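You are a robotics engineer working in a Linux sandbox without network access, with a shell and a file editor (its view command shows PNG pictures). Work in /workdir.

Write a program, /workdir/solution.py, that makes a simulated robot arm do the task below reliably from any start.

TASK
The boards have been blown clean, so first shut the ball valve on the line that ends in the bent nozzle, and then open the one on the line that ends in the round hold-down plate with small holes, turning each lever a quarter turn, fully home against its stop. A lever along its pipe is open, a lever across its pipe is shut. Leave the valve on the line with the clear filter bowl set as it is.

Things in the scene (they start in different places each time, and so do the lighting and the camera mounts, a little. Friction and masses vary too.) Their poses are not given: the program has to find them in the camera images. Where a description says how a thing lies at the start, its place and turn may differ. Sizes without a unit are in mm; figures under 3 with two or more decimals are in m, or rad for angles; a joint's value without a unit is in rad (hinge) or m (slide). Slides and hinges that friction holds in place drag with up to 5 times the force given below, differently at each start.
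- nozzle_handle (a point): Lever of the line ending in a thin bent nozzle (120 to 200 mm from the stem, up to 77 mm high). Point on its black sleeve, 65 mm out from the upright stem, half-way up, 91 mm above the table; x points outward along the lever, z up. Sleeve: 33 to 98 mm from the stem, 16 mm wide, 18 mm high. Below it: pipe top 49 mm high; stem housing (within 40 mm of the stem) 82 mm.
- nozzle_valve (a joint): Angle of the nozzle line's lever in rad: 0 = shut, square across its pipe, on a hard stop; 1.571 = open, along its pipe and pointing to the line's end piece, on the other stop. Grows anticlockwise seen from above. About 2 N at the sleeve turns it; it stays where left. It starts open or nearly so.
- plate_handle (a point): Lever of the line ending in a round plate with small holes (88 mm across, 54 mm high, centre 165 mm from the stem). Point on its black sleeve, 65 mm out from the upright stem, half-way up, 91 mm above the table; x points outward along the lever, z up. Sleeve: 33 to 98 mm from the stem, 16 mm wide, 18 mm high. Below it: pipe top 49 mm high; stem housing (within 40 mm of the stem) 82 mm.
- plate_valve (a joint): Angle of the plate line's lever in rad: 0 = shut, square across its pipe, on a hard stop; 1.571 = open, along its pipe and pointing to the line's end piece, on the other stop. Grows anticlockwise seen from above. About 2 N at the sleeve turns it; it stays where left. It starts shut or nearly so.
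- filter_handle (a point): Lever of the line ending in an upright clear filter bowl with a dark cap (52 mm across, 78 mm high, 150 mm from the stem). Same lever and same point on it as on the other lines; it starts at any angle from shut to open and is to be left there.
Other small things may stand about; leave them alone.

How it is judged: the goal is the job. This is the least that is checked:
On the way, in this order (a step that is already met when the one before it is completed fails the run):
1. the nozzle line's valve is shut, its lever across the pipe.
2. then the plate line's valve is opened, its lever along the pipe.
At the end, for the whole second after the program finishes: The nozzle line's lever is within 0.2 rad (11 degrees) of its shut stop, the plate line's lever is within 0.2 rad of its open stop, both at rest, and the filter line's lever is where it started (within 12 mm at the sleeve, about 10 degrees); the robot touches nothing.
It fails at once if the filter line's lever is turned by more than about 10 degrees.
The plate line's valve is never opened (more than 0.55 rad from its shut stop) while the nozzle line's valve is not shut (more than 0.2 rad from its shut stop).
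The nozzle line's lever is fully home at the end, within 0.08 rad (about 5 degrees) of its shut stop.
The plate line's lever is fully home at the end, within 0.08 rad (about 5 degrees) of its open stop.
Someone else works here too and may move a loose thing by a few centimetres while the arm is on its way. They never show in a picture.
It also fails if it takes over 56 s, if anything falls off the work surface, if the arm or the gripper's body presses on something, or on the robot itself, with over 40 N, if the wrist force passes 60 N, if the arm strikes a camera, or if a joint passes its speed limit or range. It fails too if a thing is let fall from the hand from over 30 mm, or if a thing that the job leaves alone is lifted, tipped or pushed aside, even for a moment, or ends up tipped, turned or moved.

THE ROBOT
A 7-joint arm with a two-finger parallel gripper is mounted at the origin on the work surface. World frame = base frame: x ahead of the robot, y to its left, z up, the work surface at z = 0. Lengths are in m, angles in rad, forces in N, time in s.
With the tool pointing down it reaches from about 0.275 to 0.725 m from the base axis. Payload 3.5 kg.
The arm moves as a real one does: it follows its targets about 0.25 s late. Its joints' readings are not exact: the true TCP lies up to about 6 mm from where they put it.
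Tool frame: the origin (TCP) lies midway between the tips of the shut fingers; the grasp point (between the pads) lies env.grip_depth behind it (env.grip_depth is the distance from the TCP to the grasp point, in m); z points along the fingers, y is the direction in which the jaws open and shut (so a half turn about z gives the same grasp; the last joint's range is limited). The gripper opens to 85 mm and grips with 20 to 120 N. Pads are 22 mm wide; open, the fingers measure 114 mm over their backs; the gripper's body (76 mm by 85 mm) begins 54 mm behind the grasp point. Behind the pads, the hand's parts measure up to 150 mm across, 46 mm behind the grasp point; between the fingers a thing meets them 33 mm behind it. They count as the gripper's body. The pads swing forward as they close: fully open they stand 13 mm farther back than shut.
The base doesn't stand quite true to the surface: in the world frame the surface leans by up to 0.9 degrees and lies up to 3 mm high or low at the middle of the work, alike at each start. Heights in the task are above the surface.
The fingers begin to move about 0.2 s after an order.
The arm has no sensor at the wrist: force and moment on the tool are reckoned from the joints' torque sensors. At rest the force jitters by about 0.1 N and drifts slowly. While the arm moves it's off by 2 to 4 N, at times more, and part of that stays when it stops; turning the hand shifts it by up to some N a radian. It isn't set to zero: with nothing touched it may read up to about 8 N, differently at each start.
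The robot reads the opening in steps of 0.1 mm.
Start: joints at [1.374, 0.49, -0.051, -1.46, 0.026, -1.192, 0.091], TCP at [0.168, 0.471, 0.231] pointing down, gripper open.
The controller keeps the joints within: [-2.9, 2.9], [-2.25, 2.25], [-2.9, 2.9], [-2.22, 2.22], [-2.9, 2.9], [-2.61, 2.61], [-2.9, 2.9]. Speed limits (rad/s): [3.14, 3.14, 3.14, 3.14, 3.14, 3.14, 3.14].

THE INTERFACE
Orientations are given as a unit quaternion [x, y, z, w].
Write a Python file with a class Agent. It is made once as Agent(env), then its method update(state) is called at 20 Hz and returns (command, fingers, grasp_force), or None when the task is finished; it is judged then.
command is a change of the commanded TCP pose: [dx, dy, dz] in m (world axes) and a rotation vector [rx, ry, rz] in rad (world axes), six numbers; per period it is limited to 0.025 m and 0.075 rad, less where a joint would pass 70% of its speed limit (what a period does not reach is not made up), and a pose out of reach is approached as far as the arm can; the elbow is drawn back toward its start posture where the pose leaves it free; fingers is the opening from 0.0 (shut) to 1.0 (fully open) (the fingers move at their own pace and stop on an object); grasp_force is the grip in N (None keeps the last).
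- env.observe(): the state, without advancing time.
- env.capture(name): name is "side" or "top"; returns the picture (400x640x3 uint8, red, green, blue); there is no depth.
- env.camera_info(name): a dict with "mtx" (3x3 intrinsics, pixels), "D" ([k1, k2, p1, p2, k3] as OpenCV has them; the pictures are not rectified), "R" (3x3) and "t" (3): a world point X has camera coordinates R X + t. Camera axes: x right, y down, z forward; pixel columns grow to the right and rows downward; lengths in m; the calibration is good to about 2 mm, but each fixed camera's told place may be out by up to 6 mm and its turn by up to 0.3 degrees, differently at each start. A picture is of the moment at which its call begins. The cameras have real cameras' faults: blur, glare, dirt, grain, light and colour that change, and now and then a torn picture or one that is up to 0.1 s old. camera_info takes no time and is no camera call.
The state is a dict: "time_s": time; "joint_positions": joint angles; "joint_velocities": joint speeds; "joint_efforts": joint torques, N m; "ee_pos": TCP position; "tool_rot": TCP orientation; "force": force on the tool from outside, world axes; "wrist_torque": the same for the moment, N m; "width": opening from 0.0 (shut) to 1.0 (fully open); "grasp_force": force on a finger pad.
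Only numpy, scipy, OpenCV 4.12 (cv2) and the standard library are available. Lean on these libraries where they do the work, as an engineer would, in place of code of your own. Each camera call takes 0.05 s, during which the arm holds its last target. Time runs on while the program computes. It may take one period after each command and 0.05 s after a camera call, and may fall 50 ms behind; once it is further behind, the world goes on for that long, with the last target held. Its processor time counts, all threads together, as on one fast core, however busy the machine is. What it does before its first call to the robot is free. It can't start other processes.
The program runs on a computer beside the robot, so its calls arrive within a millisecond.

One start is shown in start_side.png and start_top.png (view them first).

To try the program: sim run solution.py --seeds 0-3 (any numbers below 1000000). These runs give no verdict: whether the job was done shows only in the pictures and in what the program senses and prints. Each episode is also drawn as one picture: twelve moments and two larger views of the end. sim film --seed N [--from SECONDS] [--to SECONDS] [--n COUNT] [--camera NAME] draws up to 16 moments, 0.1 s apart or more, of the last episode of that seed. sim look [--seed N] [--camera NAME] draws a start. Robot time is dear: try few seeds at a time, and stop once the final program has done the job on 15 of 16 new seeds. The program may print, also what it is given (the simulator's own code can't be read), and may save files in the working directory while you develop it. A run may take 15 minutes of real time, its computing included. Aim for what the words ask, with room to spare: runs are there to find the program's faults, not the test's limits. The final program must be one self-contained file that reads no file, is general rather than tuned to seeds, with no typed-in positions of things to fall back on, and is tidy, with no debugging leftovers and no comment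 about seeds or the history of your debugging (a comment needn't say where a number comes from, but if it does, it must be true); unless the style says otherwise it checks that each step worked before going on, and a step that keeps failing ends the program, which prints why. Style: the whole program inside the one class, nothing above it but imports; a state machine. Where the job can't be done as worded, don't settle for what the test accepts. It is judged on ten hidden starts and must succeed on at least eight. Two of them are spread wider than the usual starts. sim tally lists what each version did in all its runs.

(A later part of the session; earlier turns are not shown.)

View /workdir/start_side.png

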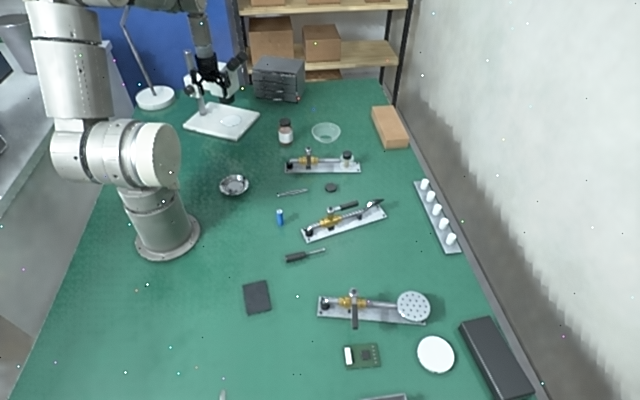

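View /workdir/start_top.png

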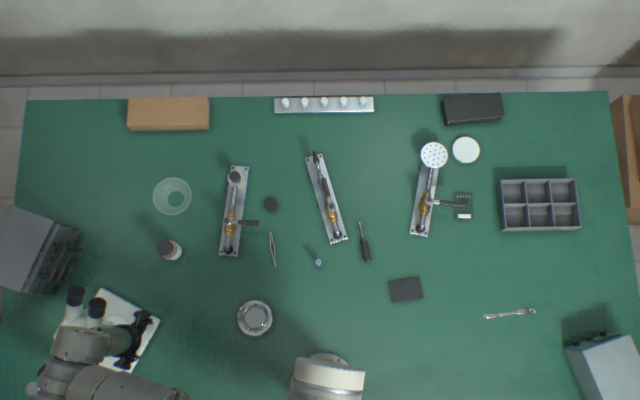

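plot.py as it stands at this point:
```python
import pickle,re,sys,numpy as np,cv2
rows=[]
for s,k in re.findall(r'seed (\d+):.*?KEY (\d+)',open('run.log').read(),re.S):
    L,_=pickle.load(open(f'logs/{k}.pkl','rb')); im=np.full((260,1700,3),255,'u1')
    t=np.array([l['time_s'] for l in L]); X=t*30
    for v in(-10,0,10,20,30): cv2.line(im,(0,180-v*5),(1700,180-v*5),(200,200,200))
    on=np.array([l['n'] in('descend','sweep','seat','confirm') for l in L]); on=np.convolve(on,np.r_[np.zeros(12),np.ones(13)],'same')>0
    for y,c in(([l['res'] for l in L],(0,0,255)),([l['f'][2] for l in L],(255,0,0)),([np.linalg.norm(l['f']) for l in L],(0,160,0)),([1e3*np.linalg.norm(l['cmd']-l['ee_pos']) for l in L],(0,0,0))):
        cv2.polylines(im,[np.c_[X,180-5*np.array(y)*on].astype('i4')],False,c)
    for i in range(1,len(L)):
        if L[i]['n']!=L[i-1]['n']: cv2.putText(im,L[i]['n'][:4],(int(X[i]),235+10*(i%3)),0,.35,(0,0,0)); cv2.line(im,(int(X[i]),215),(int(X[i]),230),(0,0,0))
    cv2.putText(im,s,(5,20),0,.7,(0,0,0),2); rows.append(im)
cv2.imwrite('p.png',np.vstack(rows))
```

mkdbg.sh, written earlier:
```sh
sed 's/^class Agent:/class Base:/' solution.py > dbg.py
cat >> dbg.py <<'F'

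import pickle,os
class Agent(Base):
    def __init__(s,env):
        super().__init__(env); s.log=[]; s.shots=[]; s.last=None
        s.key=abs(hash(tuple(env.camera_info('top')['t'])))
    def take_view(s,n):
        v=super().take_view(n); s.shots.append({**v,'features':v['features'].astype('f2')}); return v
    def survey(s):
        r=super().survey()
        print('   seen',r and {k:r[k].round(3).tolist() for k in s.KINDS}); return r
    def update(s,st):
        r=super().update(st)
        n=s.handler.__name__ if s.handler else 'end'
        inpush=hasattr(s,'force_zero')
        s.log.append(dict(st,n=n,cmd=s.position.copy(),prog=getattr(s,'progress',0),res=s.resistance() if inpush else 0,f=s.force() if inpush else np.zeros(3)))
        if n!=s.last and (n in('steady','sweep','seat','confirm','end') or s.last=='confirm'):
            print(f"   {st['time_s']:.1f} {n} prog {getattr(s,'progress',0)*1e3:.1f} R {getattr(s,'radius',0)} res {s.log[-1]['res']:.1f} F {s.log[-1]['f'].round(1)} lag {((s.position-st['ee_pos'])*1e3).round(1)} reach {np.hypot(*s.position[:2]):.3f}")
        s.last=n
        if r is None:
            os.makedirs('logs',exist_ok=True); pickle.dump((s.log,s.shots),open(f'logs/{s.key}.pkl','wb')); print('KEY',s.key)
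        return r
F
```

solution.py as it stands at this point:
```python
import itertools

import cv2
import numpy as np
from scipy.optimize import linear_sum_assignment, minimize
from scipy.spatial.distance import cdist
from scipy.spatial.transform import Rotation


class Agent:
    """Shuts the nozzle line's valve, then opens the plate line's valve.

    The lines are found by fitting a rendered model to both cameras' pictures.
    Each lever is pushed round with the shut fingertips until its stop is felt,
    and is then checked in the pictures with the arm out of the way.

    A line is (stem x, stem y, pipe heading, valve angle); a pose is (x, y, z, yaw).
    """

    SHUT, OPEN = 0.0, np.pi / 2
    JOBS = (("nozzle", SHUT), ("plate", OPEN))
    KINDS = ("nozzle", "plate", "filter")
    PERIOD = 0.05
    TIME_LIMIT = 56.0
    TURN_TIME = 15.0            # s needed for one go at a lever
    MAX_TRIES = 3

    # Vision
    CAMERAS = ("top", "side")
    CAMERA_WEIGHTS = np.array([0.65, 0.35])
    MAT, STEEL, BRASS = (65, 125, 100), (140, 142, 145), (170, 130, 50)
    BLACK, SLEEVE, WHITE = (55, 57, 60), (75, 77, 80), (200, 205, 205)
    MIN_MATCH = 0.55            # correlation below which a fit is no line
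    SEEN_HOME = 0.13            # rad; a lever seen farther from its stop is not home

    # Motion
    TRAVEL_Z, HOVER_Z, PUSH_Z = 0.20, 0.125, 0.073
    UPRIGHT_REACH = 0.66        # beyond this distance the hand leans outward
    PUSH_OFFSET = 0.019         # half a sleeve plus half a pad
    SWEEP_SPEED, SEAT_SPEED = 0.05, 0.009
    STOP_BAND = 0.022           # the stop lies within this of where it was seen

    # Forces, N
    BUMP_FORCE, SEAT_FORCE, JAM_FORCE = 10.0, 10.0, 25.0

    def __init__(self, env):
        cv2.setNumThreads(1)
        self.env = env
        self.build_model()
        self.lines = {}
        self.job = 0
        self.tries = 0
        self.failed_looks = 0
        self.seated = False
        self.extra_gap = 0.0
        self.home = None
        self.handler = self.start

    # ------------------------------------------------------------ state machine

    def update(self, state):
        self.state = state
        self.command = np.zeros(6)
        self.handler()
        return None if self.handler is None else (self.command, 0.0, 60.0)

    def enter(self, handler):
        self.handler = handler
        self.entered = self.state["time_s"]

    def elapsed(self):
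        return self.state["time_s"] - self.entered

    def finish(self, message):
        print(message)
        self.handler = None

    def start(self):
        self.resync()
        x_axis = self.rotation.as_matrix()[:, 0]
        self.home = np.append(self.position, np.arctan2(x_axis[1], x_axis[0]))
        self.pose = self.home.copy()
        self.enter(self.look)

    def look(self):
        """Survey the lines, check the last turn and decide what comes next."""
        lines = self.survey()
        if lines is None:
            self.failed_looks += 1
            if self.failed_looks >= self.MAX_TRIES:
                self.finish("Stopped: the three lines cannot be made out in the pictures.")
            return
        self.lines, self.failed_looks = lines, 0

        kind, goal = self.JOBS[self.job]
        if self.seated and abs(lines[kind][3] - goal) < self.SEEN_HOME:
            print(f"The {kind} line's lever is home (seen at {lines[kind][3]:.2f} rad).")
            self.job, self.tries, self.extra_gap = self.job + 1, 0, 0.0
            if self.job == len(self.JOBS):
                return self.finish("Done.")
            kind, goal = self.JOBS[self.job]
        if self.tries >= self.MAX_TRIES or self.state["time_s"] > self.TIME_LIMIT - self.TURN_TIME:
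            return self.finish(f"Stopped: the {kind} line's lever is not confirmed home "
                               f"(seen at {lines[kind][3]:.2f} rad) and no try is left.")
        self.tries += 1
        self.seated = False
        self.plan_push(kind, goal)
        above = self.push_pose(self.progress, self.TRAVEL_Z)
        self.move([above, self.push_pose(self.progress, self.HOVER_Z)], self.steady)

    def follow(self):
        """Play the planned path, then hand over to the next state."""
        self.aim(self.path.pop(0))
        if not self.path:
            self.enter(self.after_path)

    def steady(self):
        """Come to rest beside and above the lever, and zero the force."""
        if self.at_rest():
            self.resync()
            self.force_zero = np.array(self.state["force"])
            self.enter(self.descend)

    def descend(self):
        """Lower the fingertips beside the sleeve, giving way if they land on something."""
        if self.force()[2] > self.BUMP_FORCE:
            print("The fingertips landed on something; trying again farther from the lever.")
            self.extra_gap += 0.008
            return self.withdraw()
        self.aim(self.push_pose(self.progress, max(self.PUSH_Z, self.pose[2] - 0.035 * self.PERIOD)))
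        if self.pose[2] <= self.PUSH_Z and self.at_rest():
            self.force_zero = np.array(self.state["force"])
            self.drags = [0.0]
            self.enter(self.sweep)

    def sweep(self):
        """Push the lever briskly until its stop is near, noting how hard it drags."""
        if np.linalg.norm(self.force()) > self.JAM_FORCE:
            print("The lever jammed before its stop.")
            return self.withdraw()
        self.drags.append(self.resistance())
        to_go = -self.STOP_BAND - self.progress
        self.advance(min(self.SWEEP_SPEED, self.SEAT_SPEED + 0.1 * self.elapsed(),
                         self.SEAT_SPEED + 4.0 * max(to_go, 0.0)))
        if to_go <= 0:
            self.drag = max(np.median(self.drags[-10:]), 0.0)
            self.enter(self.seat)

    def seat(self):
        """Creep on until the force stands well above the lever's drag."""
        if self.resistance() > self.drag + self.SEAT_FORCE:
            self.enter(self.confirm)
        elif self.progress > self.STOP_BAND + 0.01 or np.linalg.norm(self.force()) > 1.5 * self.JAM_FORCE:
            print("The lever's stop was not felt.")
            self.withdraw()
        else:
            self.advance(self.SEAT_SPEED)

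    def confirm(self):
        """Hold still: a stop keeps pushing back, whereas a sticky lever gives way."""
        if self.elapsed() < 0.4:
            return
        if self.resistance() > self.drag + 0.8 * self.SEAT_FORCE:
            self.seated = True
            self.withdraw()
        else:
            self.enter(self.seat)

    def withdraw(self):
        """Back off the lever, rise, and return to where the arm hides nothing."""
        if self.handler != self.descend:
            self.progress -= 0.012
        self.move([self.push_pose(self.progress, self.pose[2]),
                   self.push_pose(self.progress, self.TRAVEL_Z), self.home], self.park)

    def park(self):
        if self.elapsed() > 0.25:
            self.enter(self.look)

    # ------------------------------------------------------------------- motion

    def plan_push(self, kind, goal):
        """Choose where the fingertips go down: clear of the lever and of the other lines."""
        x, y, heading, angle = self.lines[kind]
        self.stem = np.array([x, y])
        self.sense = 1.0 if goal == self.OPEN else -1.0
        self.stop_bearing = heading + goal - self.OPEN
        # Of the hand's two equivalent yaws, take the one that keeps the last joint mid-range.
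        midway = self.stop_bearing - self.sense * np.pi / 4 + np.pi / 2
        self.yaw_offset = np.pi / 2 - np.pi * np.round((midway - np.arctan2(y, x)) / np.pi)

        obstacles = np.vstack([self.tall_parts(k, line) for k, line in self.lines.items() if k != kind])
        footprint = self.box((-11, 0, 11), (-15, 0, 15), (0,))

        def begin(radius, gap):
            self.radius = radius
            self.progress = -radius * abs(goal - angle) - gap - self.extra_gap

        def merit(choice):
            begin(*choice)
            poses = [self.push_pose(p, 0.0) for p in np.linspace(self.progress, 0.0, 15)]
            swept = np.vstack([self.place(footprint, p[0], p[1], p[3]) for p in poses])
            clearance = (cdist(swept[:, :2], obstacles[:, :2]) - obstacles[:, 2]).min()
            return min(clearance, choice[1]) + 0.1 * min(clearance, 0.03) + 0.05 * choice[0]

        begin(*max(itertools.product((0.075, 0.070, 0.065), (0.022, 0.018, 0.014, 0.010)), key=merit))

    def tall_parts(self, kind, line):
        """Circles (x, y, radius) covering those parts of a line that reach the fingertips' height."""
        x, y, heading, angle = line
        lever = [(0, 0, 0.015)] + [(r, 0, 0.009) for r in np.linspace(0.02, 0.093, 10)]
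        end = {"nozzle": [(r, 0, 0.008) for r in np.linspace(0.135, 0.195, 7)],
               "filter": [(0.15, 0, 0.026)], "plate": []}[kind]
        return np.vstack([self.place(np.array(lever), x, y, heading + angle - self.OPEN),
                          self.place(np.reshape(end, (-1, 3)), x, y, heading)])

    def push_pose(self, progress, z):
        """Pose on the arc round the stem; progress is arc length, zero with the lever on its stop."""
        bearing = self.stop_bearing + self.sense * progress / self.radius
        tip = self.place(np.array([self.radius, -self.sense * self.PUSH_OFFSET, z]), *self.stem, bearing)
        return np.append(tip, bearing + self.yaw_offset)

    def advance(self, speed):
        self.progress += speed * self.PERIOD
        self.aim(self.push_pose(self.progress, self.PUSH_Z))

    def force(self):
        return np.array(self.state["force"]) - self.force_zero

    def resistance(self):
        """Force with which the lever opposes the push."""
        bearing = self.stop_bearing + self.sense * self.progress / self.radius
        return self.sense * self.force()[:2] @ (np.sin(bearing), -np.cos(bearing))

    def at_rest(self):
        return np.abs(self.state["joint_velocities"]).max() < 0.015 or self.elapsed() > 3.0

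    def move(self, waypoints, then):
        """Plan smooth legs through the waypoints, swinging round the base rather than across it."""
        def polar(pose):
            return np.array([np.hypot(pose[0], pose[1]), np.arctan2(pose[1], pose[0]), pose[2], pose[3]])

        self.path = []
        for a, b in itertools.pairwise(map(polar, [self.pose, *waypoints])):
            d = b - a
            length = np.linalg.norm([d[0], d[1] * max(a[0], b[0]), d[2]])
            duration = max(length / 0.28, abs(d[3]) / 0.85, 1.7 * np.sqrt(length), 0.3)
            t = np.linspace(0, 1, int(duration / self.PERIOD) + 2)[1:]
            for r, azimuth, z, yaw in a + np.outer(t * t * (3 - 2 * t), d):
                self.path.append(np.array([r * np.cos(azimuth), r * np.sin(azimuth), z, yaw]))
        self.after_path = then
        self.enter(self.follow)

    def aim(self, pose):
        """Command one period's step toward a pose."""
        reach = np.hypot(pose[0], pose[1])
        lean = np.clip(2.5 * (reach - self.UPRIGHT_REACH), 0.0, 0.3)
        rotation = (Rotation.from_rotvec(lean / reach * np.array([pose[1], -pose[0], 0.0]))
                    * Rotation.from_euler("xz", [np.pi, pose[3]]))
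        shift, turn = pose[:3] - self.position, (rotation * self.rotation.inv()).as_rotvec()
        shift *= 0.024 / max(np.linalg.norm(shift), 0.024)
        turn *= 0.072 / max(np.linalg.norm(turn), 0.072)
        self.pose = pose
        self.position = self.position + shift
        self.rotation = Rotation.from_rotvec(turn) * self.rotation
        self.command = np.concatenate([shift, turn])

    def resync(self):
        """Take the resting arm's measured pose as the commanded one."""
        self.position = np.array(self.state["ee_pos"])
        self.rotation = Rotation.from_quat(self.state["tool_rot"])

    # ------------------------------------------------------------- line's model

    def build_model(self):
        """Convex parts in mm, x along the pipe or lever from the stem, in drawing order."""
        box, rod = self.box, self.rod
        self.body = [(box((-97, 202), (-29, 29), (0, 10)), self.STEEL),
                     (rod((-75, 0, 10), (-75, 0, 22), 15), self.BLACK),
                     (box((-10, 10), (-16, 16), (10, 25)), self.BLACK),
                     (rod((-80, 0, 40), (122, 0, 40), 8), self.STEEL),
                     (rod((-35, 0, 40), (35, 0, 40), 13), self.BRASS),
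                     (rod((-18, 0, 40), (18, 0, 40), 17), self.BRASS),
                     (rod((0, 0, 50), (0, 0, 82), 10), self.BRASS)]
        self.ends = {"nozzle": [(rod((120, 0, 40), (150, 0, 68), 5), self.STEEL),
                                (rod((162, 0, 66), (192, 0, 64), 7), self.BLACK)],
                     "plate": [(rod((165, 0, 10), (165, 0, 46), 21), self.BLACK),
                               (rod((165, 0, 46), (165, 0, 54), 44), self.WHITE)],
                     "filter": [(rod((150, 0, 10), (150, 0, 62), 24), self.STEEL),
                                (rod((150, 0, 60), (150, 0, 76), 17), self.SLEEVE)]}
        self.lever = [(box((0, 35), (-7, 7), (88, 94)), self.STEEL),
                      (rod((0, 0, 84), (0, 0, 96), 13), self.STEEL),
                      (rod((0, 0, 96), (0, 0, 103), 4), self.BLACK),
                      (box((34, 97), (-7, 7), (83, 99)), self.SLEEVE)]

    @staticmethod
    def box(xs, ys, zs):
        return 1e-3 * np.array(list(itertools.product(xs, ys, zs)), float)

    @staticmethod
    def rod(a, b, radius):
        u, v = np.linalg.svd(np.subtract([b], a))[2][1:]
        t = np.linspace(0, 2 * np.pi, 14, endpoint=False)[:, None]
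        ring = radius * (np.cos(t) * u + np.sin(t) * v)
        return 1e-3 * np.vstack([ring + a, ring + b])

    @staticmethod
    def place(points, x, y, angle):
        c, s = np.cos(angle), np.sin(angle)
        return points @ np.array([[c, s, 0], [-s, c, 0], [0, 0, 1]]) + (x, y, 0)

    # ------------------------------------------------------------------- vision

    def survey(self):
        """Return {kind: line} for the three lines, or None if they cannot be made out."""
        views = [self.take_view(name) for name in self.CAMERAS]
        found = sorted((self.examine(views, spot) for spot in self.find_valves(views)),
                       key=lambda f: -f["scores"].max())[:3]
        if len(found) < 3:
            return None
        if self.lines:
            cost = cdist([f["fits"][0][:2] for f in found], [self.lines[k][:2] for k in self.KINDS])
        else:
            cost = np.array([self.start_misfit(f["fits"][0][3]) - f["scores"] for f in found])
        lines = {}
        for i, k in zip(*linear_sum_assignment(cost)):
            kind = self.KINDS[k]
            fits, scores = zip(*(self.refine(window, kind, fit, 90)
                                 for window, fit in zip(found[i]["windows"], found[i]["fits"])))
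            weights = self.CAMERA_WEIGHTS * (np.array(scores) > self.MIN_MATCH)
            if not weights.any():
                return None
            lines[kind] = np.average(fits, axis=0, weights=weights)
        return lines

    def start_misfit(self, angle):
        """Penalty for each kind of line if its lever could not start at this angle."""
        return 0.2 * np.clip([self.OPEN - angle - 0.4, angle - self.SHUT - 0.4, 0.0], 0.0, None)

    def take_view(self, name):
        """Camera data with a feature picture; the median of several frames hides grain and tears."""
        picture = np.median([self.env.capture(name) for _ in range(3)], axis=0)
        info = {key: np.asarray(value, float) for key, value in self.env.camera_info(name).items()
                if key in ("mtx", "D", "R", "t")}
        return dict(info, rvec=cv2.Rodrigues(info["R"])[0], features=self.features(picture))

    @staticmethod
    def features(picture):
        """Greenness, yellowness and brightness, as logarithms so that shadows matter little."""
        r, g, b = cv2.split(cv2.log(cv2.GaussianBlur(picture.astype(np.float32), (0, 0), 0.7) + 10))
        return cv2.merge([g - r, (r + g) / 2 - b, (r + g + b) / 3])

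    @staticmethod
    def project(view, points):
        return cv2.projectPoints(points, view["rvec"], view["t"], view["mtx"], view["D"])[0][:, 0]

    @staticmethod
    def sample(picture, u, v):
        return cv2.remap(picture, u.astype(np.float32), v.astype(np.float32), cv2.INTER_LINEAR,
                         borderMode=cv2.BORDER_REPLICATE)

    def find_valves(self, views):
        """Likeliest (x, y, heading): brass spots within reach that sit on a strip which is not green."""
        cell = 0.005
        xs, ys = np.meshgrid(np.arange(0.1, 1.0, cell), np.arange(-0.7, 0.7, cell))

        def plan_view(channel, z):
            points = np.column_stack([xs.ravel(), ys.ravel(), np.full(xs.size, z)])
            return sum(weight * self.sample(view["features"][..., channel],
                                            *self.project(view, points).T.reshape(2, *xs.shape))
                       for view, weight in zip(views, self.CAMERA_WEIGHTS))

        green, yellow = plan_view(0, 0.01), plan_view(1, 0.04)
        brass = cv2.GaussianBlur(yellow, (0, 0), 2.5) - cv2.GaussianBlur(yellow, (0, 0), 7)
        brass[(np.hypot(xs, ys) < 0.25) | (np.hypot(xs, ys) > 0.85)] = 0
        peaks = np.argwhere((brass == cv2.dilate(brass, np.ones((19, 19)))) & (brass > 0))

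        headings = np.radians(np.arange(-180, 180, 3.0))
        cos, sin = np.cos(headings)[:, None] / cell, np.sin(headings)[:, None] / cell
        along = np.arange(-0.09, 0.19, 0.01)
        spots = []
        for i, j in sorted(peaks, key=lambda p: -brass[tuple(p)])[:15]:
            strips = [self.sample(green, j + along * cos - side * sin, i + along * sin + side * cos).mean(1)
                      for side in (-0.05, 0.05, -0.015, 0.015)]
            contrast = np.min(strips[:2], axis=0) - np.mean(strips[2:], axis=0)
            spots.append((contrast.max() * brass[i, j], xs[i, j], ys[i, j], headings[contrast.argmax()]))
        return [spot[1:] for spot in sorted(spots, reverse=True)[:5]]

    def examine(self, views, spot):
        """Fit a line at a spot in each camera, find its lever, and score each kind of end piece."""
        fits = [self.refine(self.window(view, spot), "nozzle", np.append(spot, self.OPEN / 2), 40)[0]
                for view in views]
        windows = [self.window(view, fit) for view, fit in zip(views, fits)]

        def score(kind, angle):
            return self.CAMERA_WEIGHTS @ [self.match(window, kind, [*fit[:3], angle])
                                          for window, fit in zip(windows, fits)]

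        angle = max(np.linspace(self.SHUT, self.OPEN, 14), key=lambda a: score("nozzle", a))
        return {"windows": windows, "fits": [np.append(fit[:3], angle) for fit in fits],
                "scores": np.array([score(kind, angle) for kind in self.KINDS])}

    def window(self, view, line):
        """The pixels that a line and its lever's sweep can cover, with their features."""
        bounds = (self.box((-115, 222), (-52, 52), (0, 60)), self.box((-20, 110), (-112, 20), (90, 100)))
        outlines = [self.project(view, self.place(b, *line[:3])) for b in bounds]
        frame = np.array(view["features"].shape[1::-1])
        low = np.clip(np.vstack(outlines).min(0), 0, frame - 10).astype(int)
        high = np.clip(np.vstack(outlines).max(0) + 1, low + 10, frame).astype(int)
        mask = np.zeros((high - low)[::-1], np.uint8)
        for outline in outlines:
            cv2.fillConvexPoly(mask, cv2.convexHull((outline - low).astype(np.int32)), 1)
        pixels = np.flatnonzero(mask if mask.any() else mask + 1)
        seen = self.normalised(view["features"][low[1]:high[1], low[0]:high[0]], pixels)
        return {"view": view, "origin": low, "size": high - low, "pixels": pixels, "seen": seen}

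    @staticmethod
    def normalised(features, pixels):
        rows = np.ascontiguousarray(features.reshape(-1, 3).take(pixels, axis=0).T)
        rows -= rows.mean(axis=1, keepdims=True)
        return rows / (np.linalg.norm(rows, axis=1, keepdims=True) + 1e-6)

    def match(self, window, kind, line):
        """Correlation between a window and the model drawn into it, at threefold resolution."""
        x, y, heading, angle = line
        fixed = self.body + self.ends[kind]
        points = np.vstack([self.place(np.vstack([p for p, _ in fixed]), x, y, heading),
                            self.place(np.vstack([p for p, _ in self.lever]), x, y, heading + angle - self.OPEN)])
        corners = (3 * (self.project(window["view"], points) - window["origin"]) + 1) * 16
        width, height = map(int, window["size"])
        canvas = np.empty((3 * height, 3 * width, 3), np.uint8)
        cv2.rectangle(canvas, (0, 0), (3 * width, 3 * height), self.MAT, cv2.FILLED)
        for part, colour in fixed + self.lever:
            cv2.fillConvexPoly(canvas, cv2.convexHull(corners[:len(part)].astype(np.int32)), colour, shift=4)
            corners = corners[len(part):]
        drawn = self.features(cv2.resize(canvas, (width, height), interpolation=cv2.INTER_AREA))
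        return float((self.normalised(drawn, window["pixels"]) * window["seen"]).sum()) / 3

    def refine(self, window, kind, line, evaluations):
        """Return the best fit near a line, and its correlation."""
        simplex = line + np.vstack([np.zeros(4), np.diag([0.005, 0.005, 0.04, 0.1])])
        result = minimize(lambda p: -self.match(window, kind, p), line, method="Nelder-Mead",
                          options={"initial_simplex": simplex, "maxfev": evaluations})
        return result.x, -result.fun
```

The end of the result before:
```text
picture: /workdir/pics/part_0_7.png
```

```bash
cd /workdir; python3 - <<'E'
import pickle,cv2,numpy as np
a=[]
for k in (7,3):
    d=pickle.load(open(f'data/s{k:03d}.pkl','rb'))
    a.append(np.hstack([cv2.resize(np.mean(d['top'],0).astype('u1')[240:400,0:200],None,fx=4,fy=4,interpolation=cv2.INTER_CUBIC),cv2.resize(np.mean(d['side'],0).astype('u1')[0:160,140:340],None,fx=4,fy=4,interpolation=cv2.INTER_CUBIC)]))
cv2.imwrite('g.png',np.vstack(a)[...,::-1])
E
```

View /workdir/g.png

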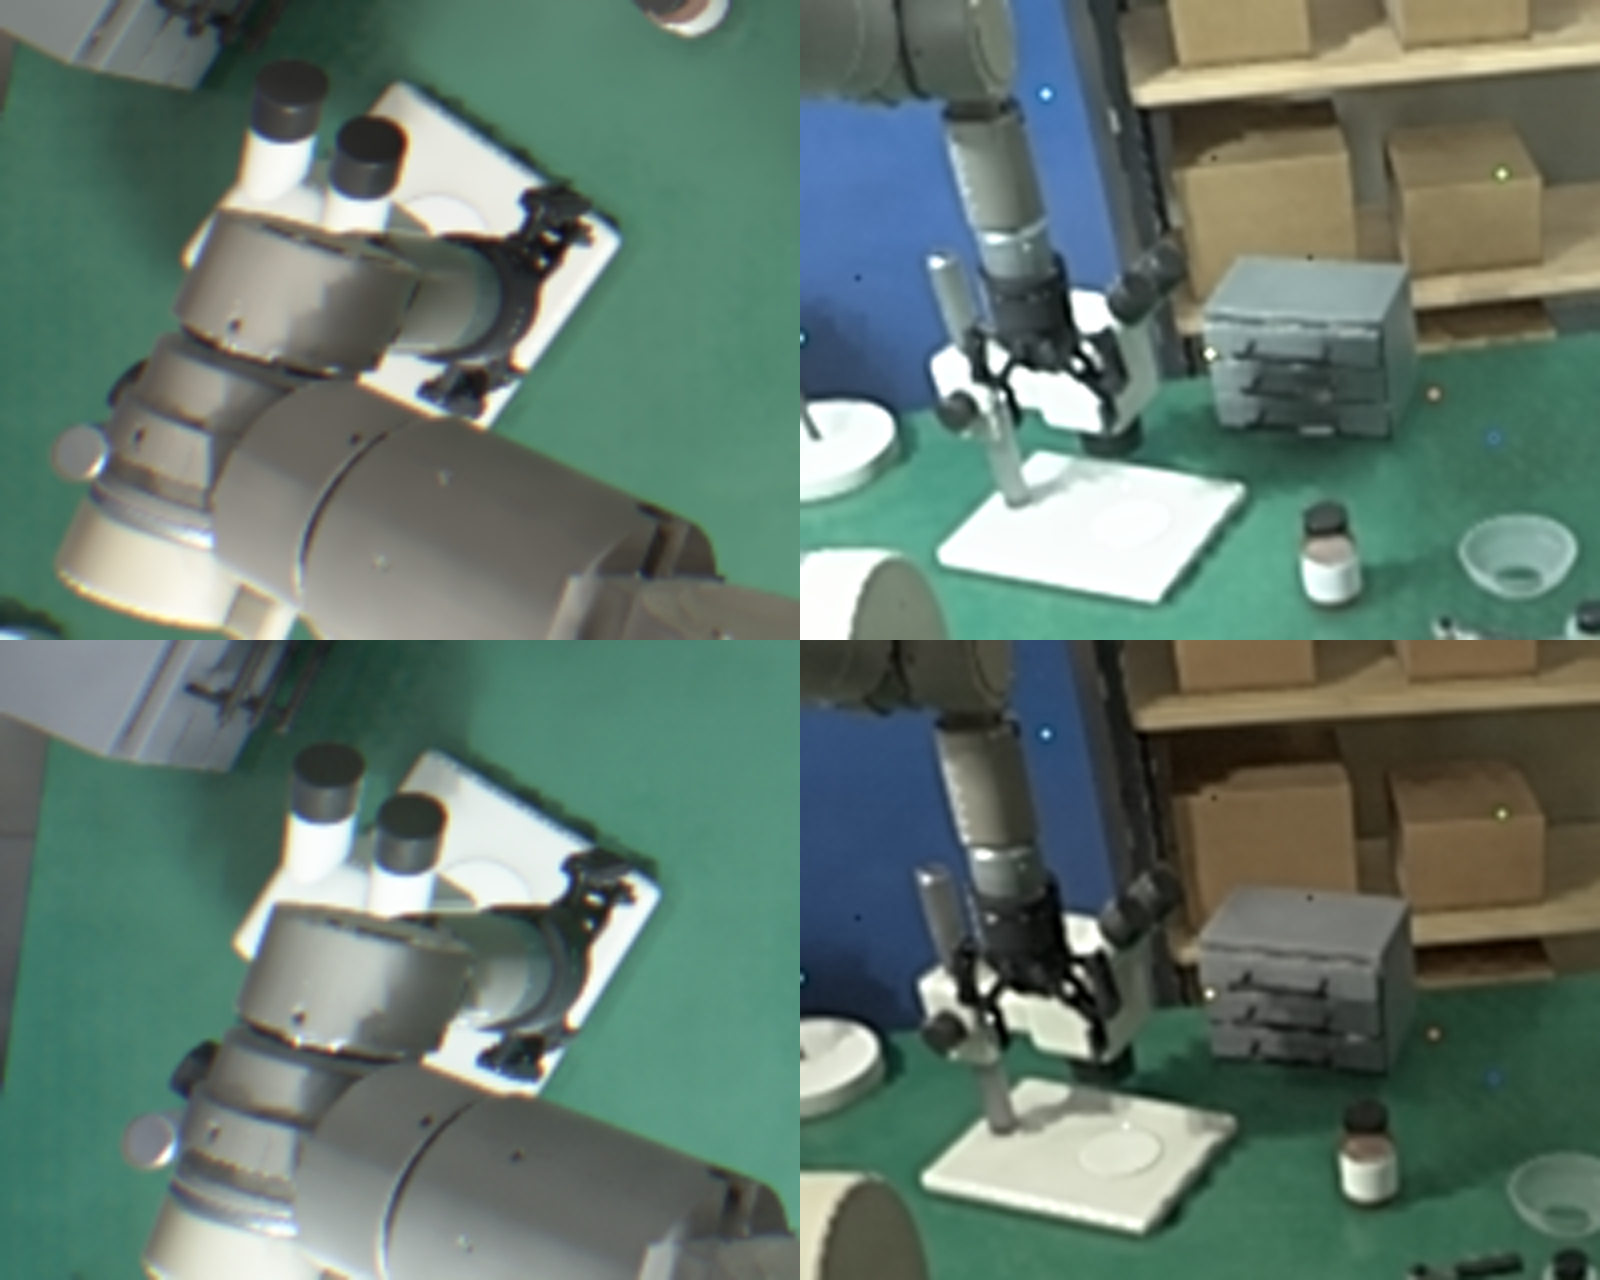

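```bash
cd /workdir; python3 - <<'E'
import pickle,cv2,numpy as np
d=pickle.load(open('data/s007.pkl','rb'))
def tri(a,b):
    P=[];u=[]
    for n,p in(('top',(a[0]/4,240+a[1]/4)),('side',(140+(b[0]-800)/4,b[1]/4))):
        i=d[n+'_info'];P.append(np.c_[i['R'],i['t']]);u.append(cv2.undistortPoints(np.array([[p]],float),i['mtx'],i['D'])[0].T)
    X=cv2.triangulatePoints(*P,*u);return (X[:3]/X[3]).ravel().round(3)
print('near eyepiece',tri((372,140),(1148,275)),'far',tri((293,85),(1168,252)),'bottle',tri((665,-15),(1327,515)))
E
```

```text
near eyepiece [0.252 0.556 0.338] far [0.276 0.611 0.335] bottle [0.392 0.461 0.11 ]
```

```bash
cd /workdir; python3 - <<'E'
s=open('solution.py').read()
def r(a,b):
    global s
    assert s.count(a)==1,a
    s=s.replace(a,b)
r("import itertools\n","import collections\nimport itertools\n")
r("SEEN_HOME = 0.13  ","SEEN_HOME = 0.12  ")
r("""    SWEEP_SPEED, SEAT_SPEED = 0.05, 0.009
    STOP_BAND = 0.022           # the stop lies within this of where it was seen
""","""    DESCENT_SPEED, SWEEP_SPEED, SEAT_SPEED = 0.03, 0.05, 0.01
    CREEP_FROM, CREEP_TO = -0.015, 0.04     # stretch of arc in which the stop is expected
    BACK_OFF = 0.02
    INWARD_BOW = 0.09           # keeps long swings away from tall things at the bench's rim
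""")
r("""    BUMP_FORCE, SEAT_FORCE, JAM_FORCE = 10.0, 10.0, 25.0
""","""    BUMP_FORCE = 9.0
    SEAT_MARGIN, MIN_SEAT_FORCE = 10.0, 15.0
    JAM_FORCE, MAX_FORCE = 25.0, 38.0
""")
r("        self.home = None\n","        self.trail = collections.deque(maxlen=4)\n")
r("""        self.command = np.zeros(6)
""","""        self.trail.append(np.array(state["ee_pos"]))
        self.command = np.zeros(6)
""")
r("""        if self.seated and abs(lines[kind][3] - goal) < self.SEEN_HOME:
""","""        if self.seated and self.seen_home(kind, goal):
""")
r("""                return self.finish("Done.")
""","""                intact = all(self.seen_home(*job) for job in self.JOBS)
                return self.finish("Done." if intact else "Stopped: a lever has left its stop again.")
""")
r("""    def follow(self):""","""    def seen_home(self, kind, goal):
        return abs(self.lines[kind][3] - goal) < self.SEEN_HOME

    def follow(self):""")
r("""            self.extra_gap += 0.008
            return self.withdraw()
        self.aim(self.push_pose(self.progress, max(self.PUSH_Z, self.pose[2] - 0.035 * self.PERIOD)))
""","""            self.extra_gap += 0.012
            self.aim(self.push_pose(self.progress, self.pose[2] + 0.02))
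            return self.withdraw()
        z = max(self.PUSH_Z, self.pose[2] - self.DESCENT_SPEED * self.PERIOD)
        self.aim(self.push_pose(self.progress, z))
""")
r("to_go = -self.STOP_BAND - self.progress","to_go = self.CREEP_FROM - self.progress")
r("self.drag = max(np.median(self.drags[-10:]), 0.0)","self.seat_force = max(np.median(self.drags[-10:]) + self.SEAT_MARGIN, self.MIN_SEAT_FORCE)")
r("> self.drag + self.SEAT_FORCE:","> self.seat_force:")
r("self.progress > self.STOP_BAND + 0.01 or np.linalg.norm(self.force()) > 1.5 * self.JAM_FORCE","self.progress > self.CREEP_TO or np.linalg.norm(self.force()) > self.MAX_FORCE")
r("> self.drag + 0.8 * self.SEAT_FORCE:","> 0.9 * self.seat_force:")
r("""        if self.handler != self.descend:
            self.progress -= 0.012
""","""        self.progress = max(self.progress - self.BACK_OFF, self.first_progress)
""")
r("self.progress = -radius * abs","self.progress = self.first_progress = -radius * abs")
r("""        return np.abs(self.state["joint_velocities"]).max() < 0.015 or self.elapsed() > 3.0
""","""        return np.linalg.norm(self.trail[-1] - self.trail[0]) < 0.0005 or self.elapsed() > 3.0
""")
r("""            t = np.linspace(0, 1, int(duration / self.PERIOD) + 2)[1:]
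            for r, azimuth, z, yaw in a + np.outer(t * t * (3 - 2 * t), d):
                self.path.append(np.array([r * np.cos(azimuth), r * np.sin(azimuth), z, yaw]))
""","""            bow = self.INWARD_BOW if abs(d[1]) > 0.2 else 0.0
            for t in np.linspace(0, 1, int(duration / self.PERIOD) + 2)[1:]:
                share = t * t * (3 - 2 * t)
                r, azimuth, z, yaw = a + share * d
                r -= 4 * bow * share * (1 - share)
                self.path.append(np.array([r * np.cos(azimuth), r * np.sin(azimuth), z, yaw]))
""")
r("""            lines[kind] = np.average(fits, axis=0, weights=weights)
""","""            lines[kind] = np.average(fits, axis=0, weights=weights)
            lines[kind][3] = np.clip(lines[kind][3], self.SHUT, self.OPEN)
""")
r("MIN_MATCH = 0.55 ","MIN_MATCH = 0.58 ")
open('solution.py','w').write(s)
E
sh mkdbg.sh; sim run dbg.py --seeds 2,11,21 > run.log || sim run dbg.py --seeds 2-2; cat run.log; python3 plot.py
```

View /workdir/p.png

```text
seed 2: ran (32.72 s, 1.27 s of it while the program computed)
  peaks (forces smoothed over 0.04 s; joint_speed as a share of its limit): {'wrist_N': 34.06, 'joint_speed': 0.35}
  printed:
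       seen {'nozzle': [0.447, 0.06, -0.125, 1.459], 'plate': [0.62, 0.327, -0.195, 0.119], 'filter': [0.524, -0.252, -0.389, 0.99]}
       3.3 steady prog -131.4 R 0.075 res 0.0 F [0. 0. 0.] lag [ -2.2  -4.7 -48.3] reach 0.527
       6.4 sweep prog -131.4 R 0.075 res 0.0 F [0. 0. 0.] lag [-0.1  0.3 -0.2] reach 0.527
       9.1 seat prog -14.3 R 0.075 res 6.8 F [ 6.9 -1.3 -0.5] lag [-9.5  0.3  0. ] reach 0.471
       12.3 confirm prog 17.2 R 0.075 res 19.7 F [ 16.9 -11.  -11.4] lag [-9.2  4.2 -1. ] reach 0.439
       12.7 follow prog -2.8 R 0.075 res 23.8 F [ 22.5 -16.  -18.4] lag [-9.1  4.5 -1.3] reach 0.439
       seen {'nozzle': [0.447, 0.06, -0.127, 0.0], 'plate': [0.62, 0.326, -0.194, 0.109], 'filter': [0.524, -0.252, -0.39, 0.991]}
    The nozzle line's lever is home (seen at 0.00 rad).
       19.5 steady prog -131.7 R 0.075 res 1.6 F [-1.2  1.3 -0.1] lag [  0.9  -1.2 -41.9] reach 0.632
       22.9 sweep prog -131.7 R 0.075 res 0.0 F [0. 0. 0.] lag [0.2 0.1 0.4] reach 0.632
       25.6 seat prog -14.3 R 0.075 res 3.2 F [-4.2 -1.8 -0.8] lag [ 4.5  7.3 -1.4] reach 0.738
       26.6 confirm prog -4.8 R 0.075 res 15.7 F [ -9.7 -13.6   6.1] lag [ 1.7  5.  -0.5] reach 0.746
       27.0 follow prog -24.8 R 0.075 res 20.8 F [-14.2 -15.9  11.8] lag [ 1.1  4.9 -0.3] reach 0.746
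       seen {'nozzle': [0.447, 0.06, -0.126, 0.0], 'plate': [0.621, 0.326, -0.197, 1.571], 'filter': [0.524, -0.252, -0.389, 0.986]}
    The plate line's lever is home (seen at 1.57 rad).
    Done.
       30.7 end prog -24.8 R 0.075 res -0.6 F [ 2.2 -0.6 -1.9] lag [-2.1  0.7 -0.7] reach 0.496
    KEY 743513150472023658
seed 11: ran (36.89 s, 1.54 s of it while the program computed)
  peaks (forces smoothed over 0.04 s; joint_speed as a share of its limit): {'wrist_N': 32.03, 'joint_speed': 0.26}
  printed:
       seen {'nozzle': [0.547, -0.321, -0.58, 1.391], 'plate': [0.412, 0.359, 0.015, 0.045], 'filter': [0.469, 0.013, 0.299, 1.212]}
       5.9 steady prog -126.3 R 0.075 res 0.0 F [0. 0. 0.] lag [ -3.8  -4.4 -47.9] reach 0.709
       9.4 sweep prog -126.3 R 0.075 res 0.0 F [0. 0. 0.] lag [ 0.   0.9 -1.7] reach 0.709
       12.0 seat prog -14.3 R 0.075 res 9.4 F [ 9.4 -1.9 -3.5] lag [-9.7  0.9 -1. ] reach 0.668
       14.3 confirm prog 7.7 R 0.075 res 20.4 F [18.9 -9.1 -9.9] lag [-7.7  3.5 -0.7] reach 0.646
       14.7 follow prog -12.3 R 0.075 res 28.9 F [ 24.6 -15.9 -16.1] lag [-7.5  3.7 -0.9] reach 0.646
       seen {'nozzle': [0.547, -0.321, -0.583, 0.0], 'plate': [0.412, 0.359, 0.019, 0.037], 'filter': [0.469, 0.013, 0.301, 1.215]}
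    The nozzle line's lever is home (seen at 0.00 rad).
       23.6 steady prog -137.0 R 0.075 res -0.2 F [ 0.1 -0.   0.1] lag [ -0.   -1.4 -43.7] reach 0.475
       26.8 sweep prog -137.0 R 0.075 res 0.0 F [0. 0. 0.] lag [-0.3 -0.3 -1.1] reach 0.475
       29.6 seat prog -14.4 R 0.075 res 12.1 F [  3.1 -12.9  -5.6] lag [ 2.7 11.8  0.9] reach 0.583
       31.6 confirm prog 5.6 R 0.075 res 23.9 F [  0.8 -23.9   1.9] lag [-0.2 13.   1.1] reach 0.599
       32.1 follow prog -14.4 R 0.075 res 28.4 F [ -1.  -28.7   5.2] lag [-0.6 13.   1.2] reach 0.599
       seen {'nozzle': [0.547, -0.321, -0.582, 0.0], 'plate': [0.412, 0.359, 0.016, 1.531], 'filter': [0.469, 0.013, 0.297, 1.231]}
    The plate line's lever is home (seen at 1.53 rad).
    Done.
       34.9 end prog -14.4 R 0.075 res 0.8 F [ 2.  -1.2 -0.2] lag [-2.6  3.9 -1.1] reach 0.496
    KEY 3860911194943746395
seed 21: ran (38.76 s, 1.46 s of it while the program computed)
  peaks (forces smoothed over 0.04 s; joint_speed as a share of its limit): {'wrist_N': 33.87, 'joint_speed': 0.27}
  printed:
       seen {'nozzle': [0.606, 0.145, -0.234, 1.526], 'plate': [0.607, -0.299, 0.108, 0.032], 'filter': [0.412, -0.028, 0.119, 1.08]}
       4.0 steady prog -136.4 R 0.075 res 0.0 F [0. 0. 0.] lag [ -2.3  -5.7 -48.3] reach 0.700
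       7.1 sweep prog -136.4 R 0.075 res 0.0 F [0. 0. 0.] lag [-0.3  0.4 -0.1] reach 0.700
       9.9 seat prog -14.3 R 0.075 res 10.5 F [10.3 -5.7 -2.3] lag [-9.6  2.3 -0. ] reach 0.625
       12.6 confirm prog 11.7 R 0.075 res 21.0 F [ 18.6 -10.   -9.3] lag [-7.9  5.9 -0.5] reach 0.599
       13.0 follow prog -8.3 R 0.075 res 26.1 F [ 24.6 -14.  -17.6] lag [-7.7  6.1 -0.8] reach 0.599
       seen {'nozzle': [0.605, 0.145, -0.232, 0.0], 'plate': [0.607, -0.299, 0.11, 0.021], 'filter': [0.412, -0.027, 0.116, 1.077]}
    The nozzle line's lever is home (seen at 0.00 rad).
       22.6 steady prog -138.3 R 0.075 res 2.5 F [-2.3  1.1 -0.3] lag [ -2.4  -1.  -42. ] reach 0.685
       25.9 sweep prog -138.3 R 0.075 res 0.0 F [0. 0. 0.] lag [-0.2  0.  -0.6] reach 0.685
       28.8 seat prog -14.2 R 0.075 res 6.5 F [-5.8 -6.  -1. ] lag [ 5.8 10.8 -0.7] reach 0.753
       30.3 confirm prog 0.3 R 0.075 res 17.6 F [  0.1 -17.7  -9.8] lag [ 3.2 10.9 -2.4] reach 0.750
       30.7 follow prog -19.7 R 0.075 res 23.6 F [  2.3 -24.2 -13. ] lag [ 3.  10.7 -2.6] reach 0.750
       seen {'nozzle': [0.605, 0.145, -0.233, 0.0], 'plate': [0.608, -0.299, 0.112, 1.564], 'filter': [0.412, -0.028, 0.118, 1.079]}
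    The plate line's lever is home (seen at 1.56 rad).
    Done.
       36.7 end prog -19.7 R 0.075 res -0.2 F [1.1 0.  0. ] lag [-1.5  0.7 -1. ] reach 0.496
    KEY 1130256022999700500
seed 2 drawn, picture: /workdir/pics/film_30_2.png
seed 11 drawn, picture: /workdir/pics/film_30_11.png
seed 21 drawn, picture: /workdir/pics/film_30_21.png
3 run
```

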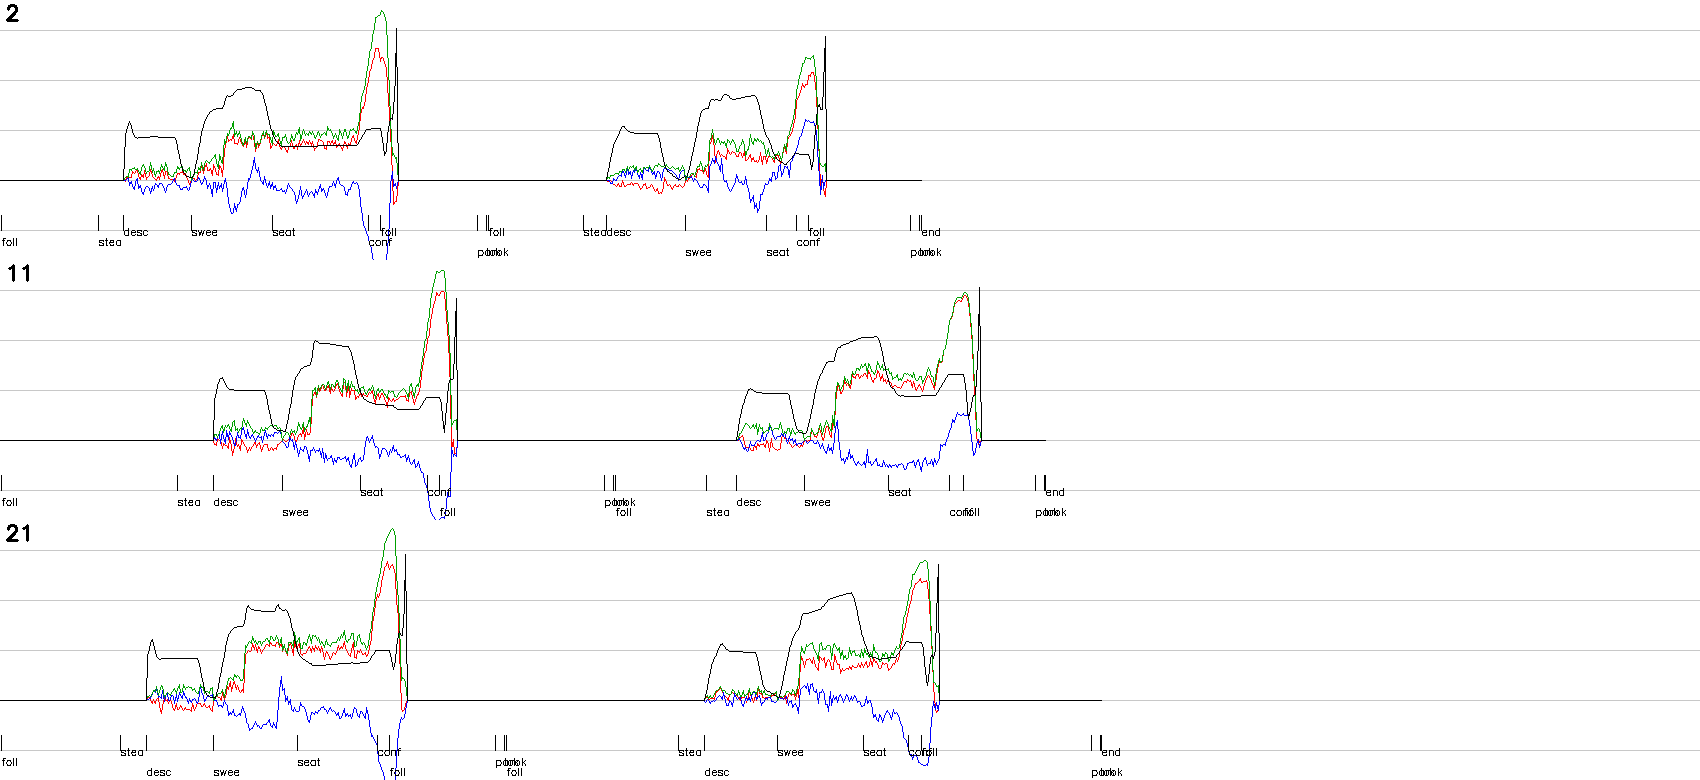

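```bash
cd /workdir; python3 - <<'E'
s=open('solution.py').read()
def r(a,b):
    global s
    assert s.count(a)==1,a
    s=s.replace(a,b)
r("0.03, 0.05, 0.01\n","0.03, 0.05, 0.008\n")
r("""    SEAT_MARGIN, MIN_SEAT_FORCE = 10.0, 15.0
""","""    SEAT_MARGIN = 6.0           # rise over the lever's drag that marks the stop
    SEAT_FORCE_RANGE = (13.0, 21.0)
""")
r("max(np.median(self.drags[-10:]) + self.SEAT_MARGIN, self.MIN_SEAT_FORCE)","np.clip(np.median(self.drags[-20:]) + self.SEAT_MARGIN, *self.SEAT_FORCE_RANGE)")
r("> 0.9 * self.seat_force:","> self.seat_force:")
open('solution.py','w').write(s)
E
sh mkdbg.sh; cp dbg.py inj.py; cat >> inj.py <<'E'
    def plan_push(s,k,g):
        super().plan_push(k,g)
        if k=='nozzle' and s.tries==1: s.progress+=0.04; s.first_progress=s.progress
E
sim run inj.py --seeds 12 | tee run.log; python3 plot.py
```

View /workdir/p.png

```text
seed 12: ran (48.28 s, 1.78 s of it while the program computed)
  peaks (forces smoothed over 0.04 s; joint_speed as a share of its limit): {'wrist_N': 31.99, 'joint_speed': 0.38}
  printed:
       seen {'nozzle': [0.472, -0.087, 0.059, 1.434], 'plate': [0.583, -0.234, 0.204, 0.05], 'filter': [0.547, 0.28, -0.021, 0.677]}
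       4.1 steady prog -89.5 R 0.075 res 0.0 F [0. 0. 0.] lag [ -2.7  -4.6 -48.1] reach 0.557
    The fingertips landed on something; trying again farther from the lever.
       seen {'nozzle': [0.472, -0.087, 0.058, 1.417], 'plate': [0.583, -0.234, 0.204, 0.026], 'filter': [0.548, 0.28, -0.022, 0.657]}
       14.2 steady prog -140.3 R 0.075 res 0.1 F [-1.3 -0.4 -0.9] lag [ -1.6  -2.  -43. ] reach 0.537
       17.2 sweep prog -140.3 R 0.075 res 0.0 F [0. 0. 0.] lag [ 0.1 -0.  -0. ] reach 0.537
       20.2 seat prog -14.3 R 0.075 res 7.0 F [6.9 1.3 1.4] lag [-6.3 -3.   1.2] reach 0.532
       23.1 confirm prog 8.5 R 0.075 res 13.8 F [13.7 -1.8 -7.6] lag [-6.4 -0.2  0.6] reach 0.513
       23.5 follow prog -11.5 R 0.075 res 18.7 F [ 19.6  -2.5 -12.3] lag [-6.5  0.   0.4] reach 0.513
       seen {'nozzle': [0.471, -0.087, 0.058, 0.0], 'plate': [0.583, -0.234, 0.202, 0.035], 'filter': [0.548, 0.28, -0.024, 0.676]}
    The nozzle line's lever is home (seen at 0.00 rad).
       32.9 steady prog -137.2 R 0.075 res -0.3 F [0.3 1.3 0.4] lag [ -0.8  -1.  -41.4] reach 0.639
       36.3 sweep prog -137.2 R 0.075 res 0.0 F [0. 0. 0.] lag [ 0. -0. -0.] reach 0.639
       39.2 seat prog -14.2 R 0.075 res 4.8 F [-3.  -4.8 -1.4] lag [ 2.7  8.4 -0.8] reach 0.705
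       40.3 confirm prog -5.8 R 0.075 res 13.6 F [ -1.  -13.8  -1.4] lag [-0.5  4.5 -1.6] reach 0.703
       40.7 follow prog -25.8 R 0.075 res 18.0 F [  1.1 -18.3  -2.9] lag [-0.7  4.3 -1.8] reach 0.703
       seen {'nozzle': [0.471, -0.087, 0.057, 0.0], 'plate': [0.583, -0.234, 0.203, 1.571], 'filter': [0.548, 0.28, -0.024, 0.674]}
    The plate line's lever is home (seen at 1.57 rad).
    Done.
       46.2 end prog -25.8 R 0.075 res 4.6 F [ 1.5 -4.8 -1.9] lag [-1.9  0.8 -0.9] reach 0.496
    KEY 722569739055975024
seed 12 drawn, picture: /workdir/pics/film_31_12.png
1 run
```

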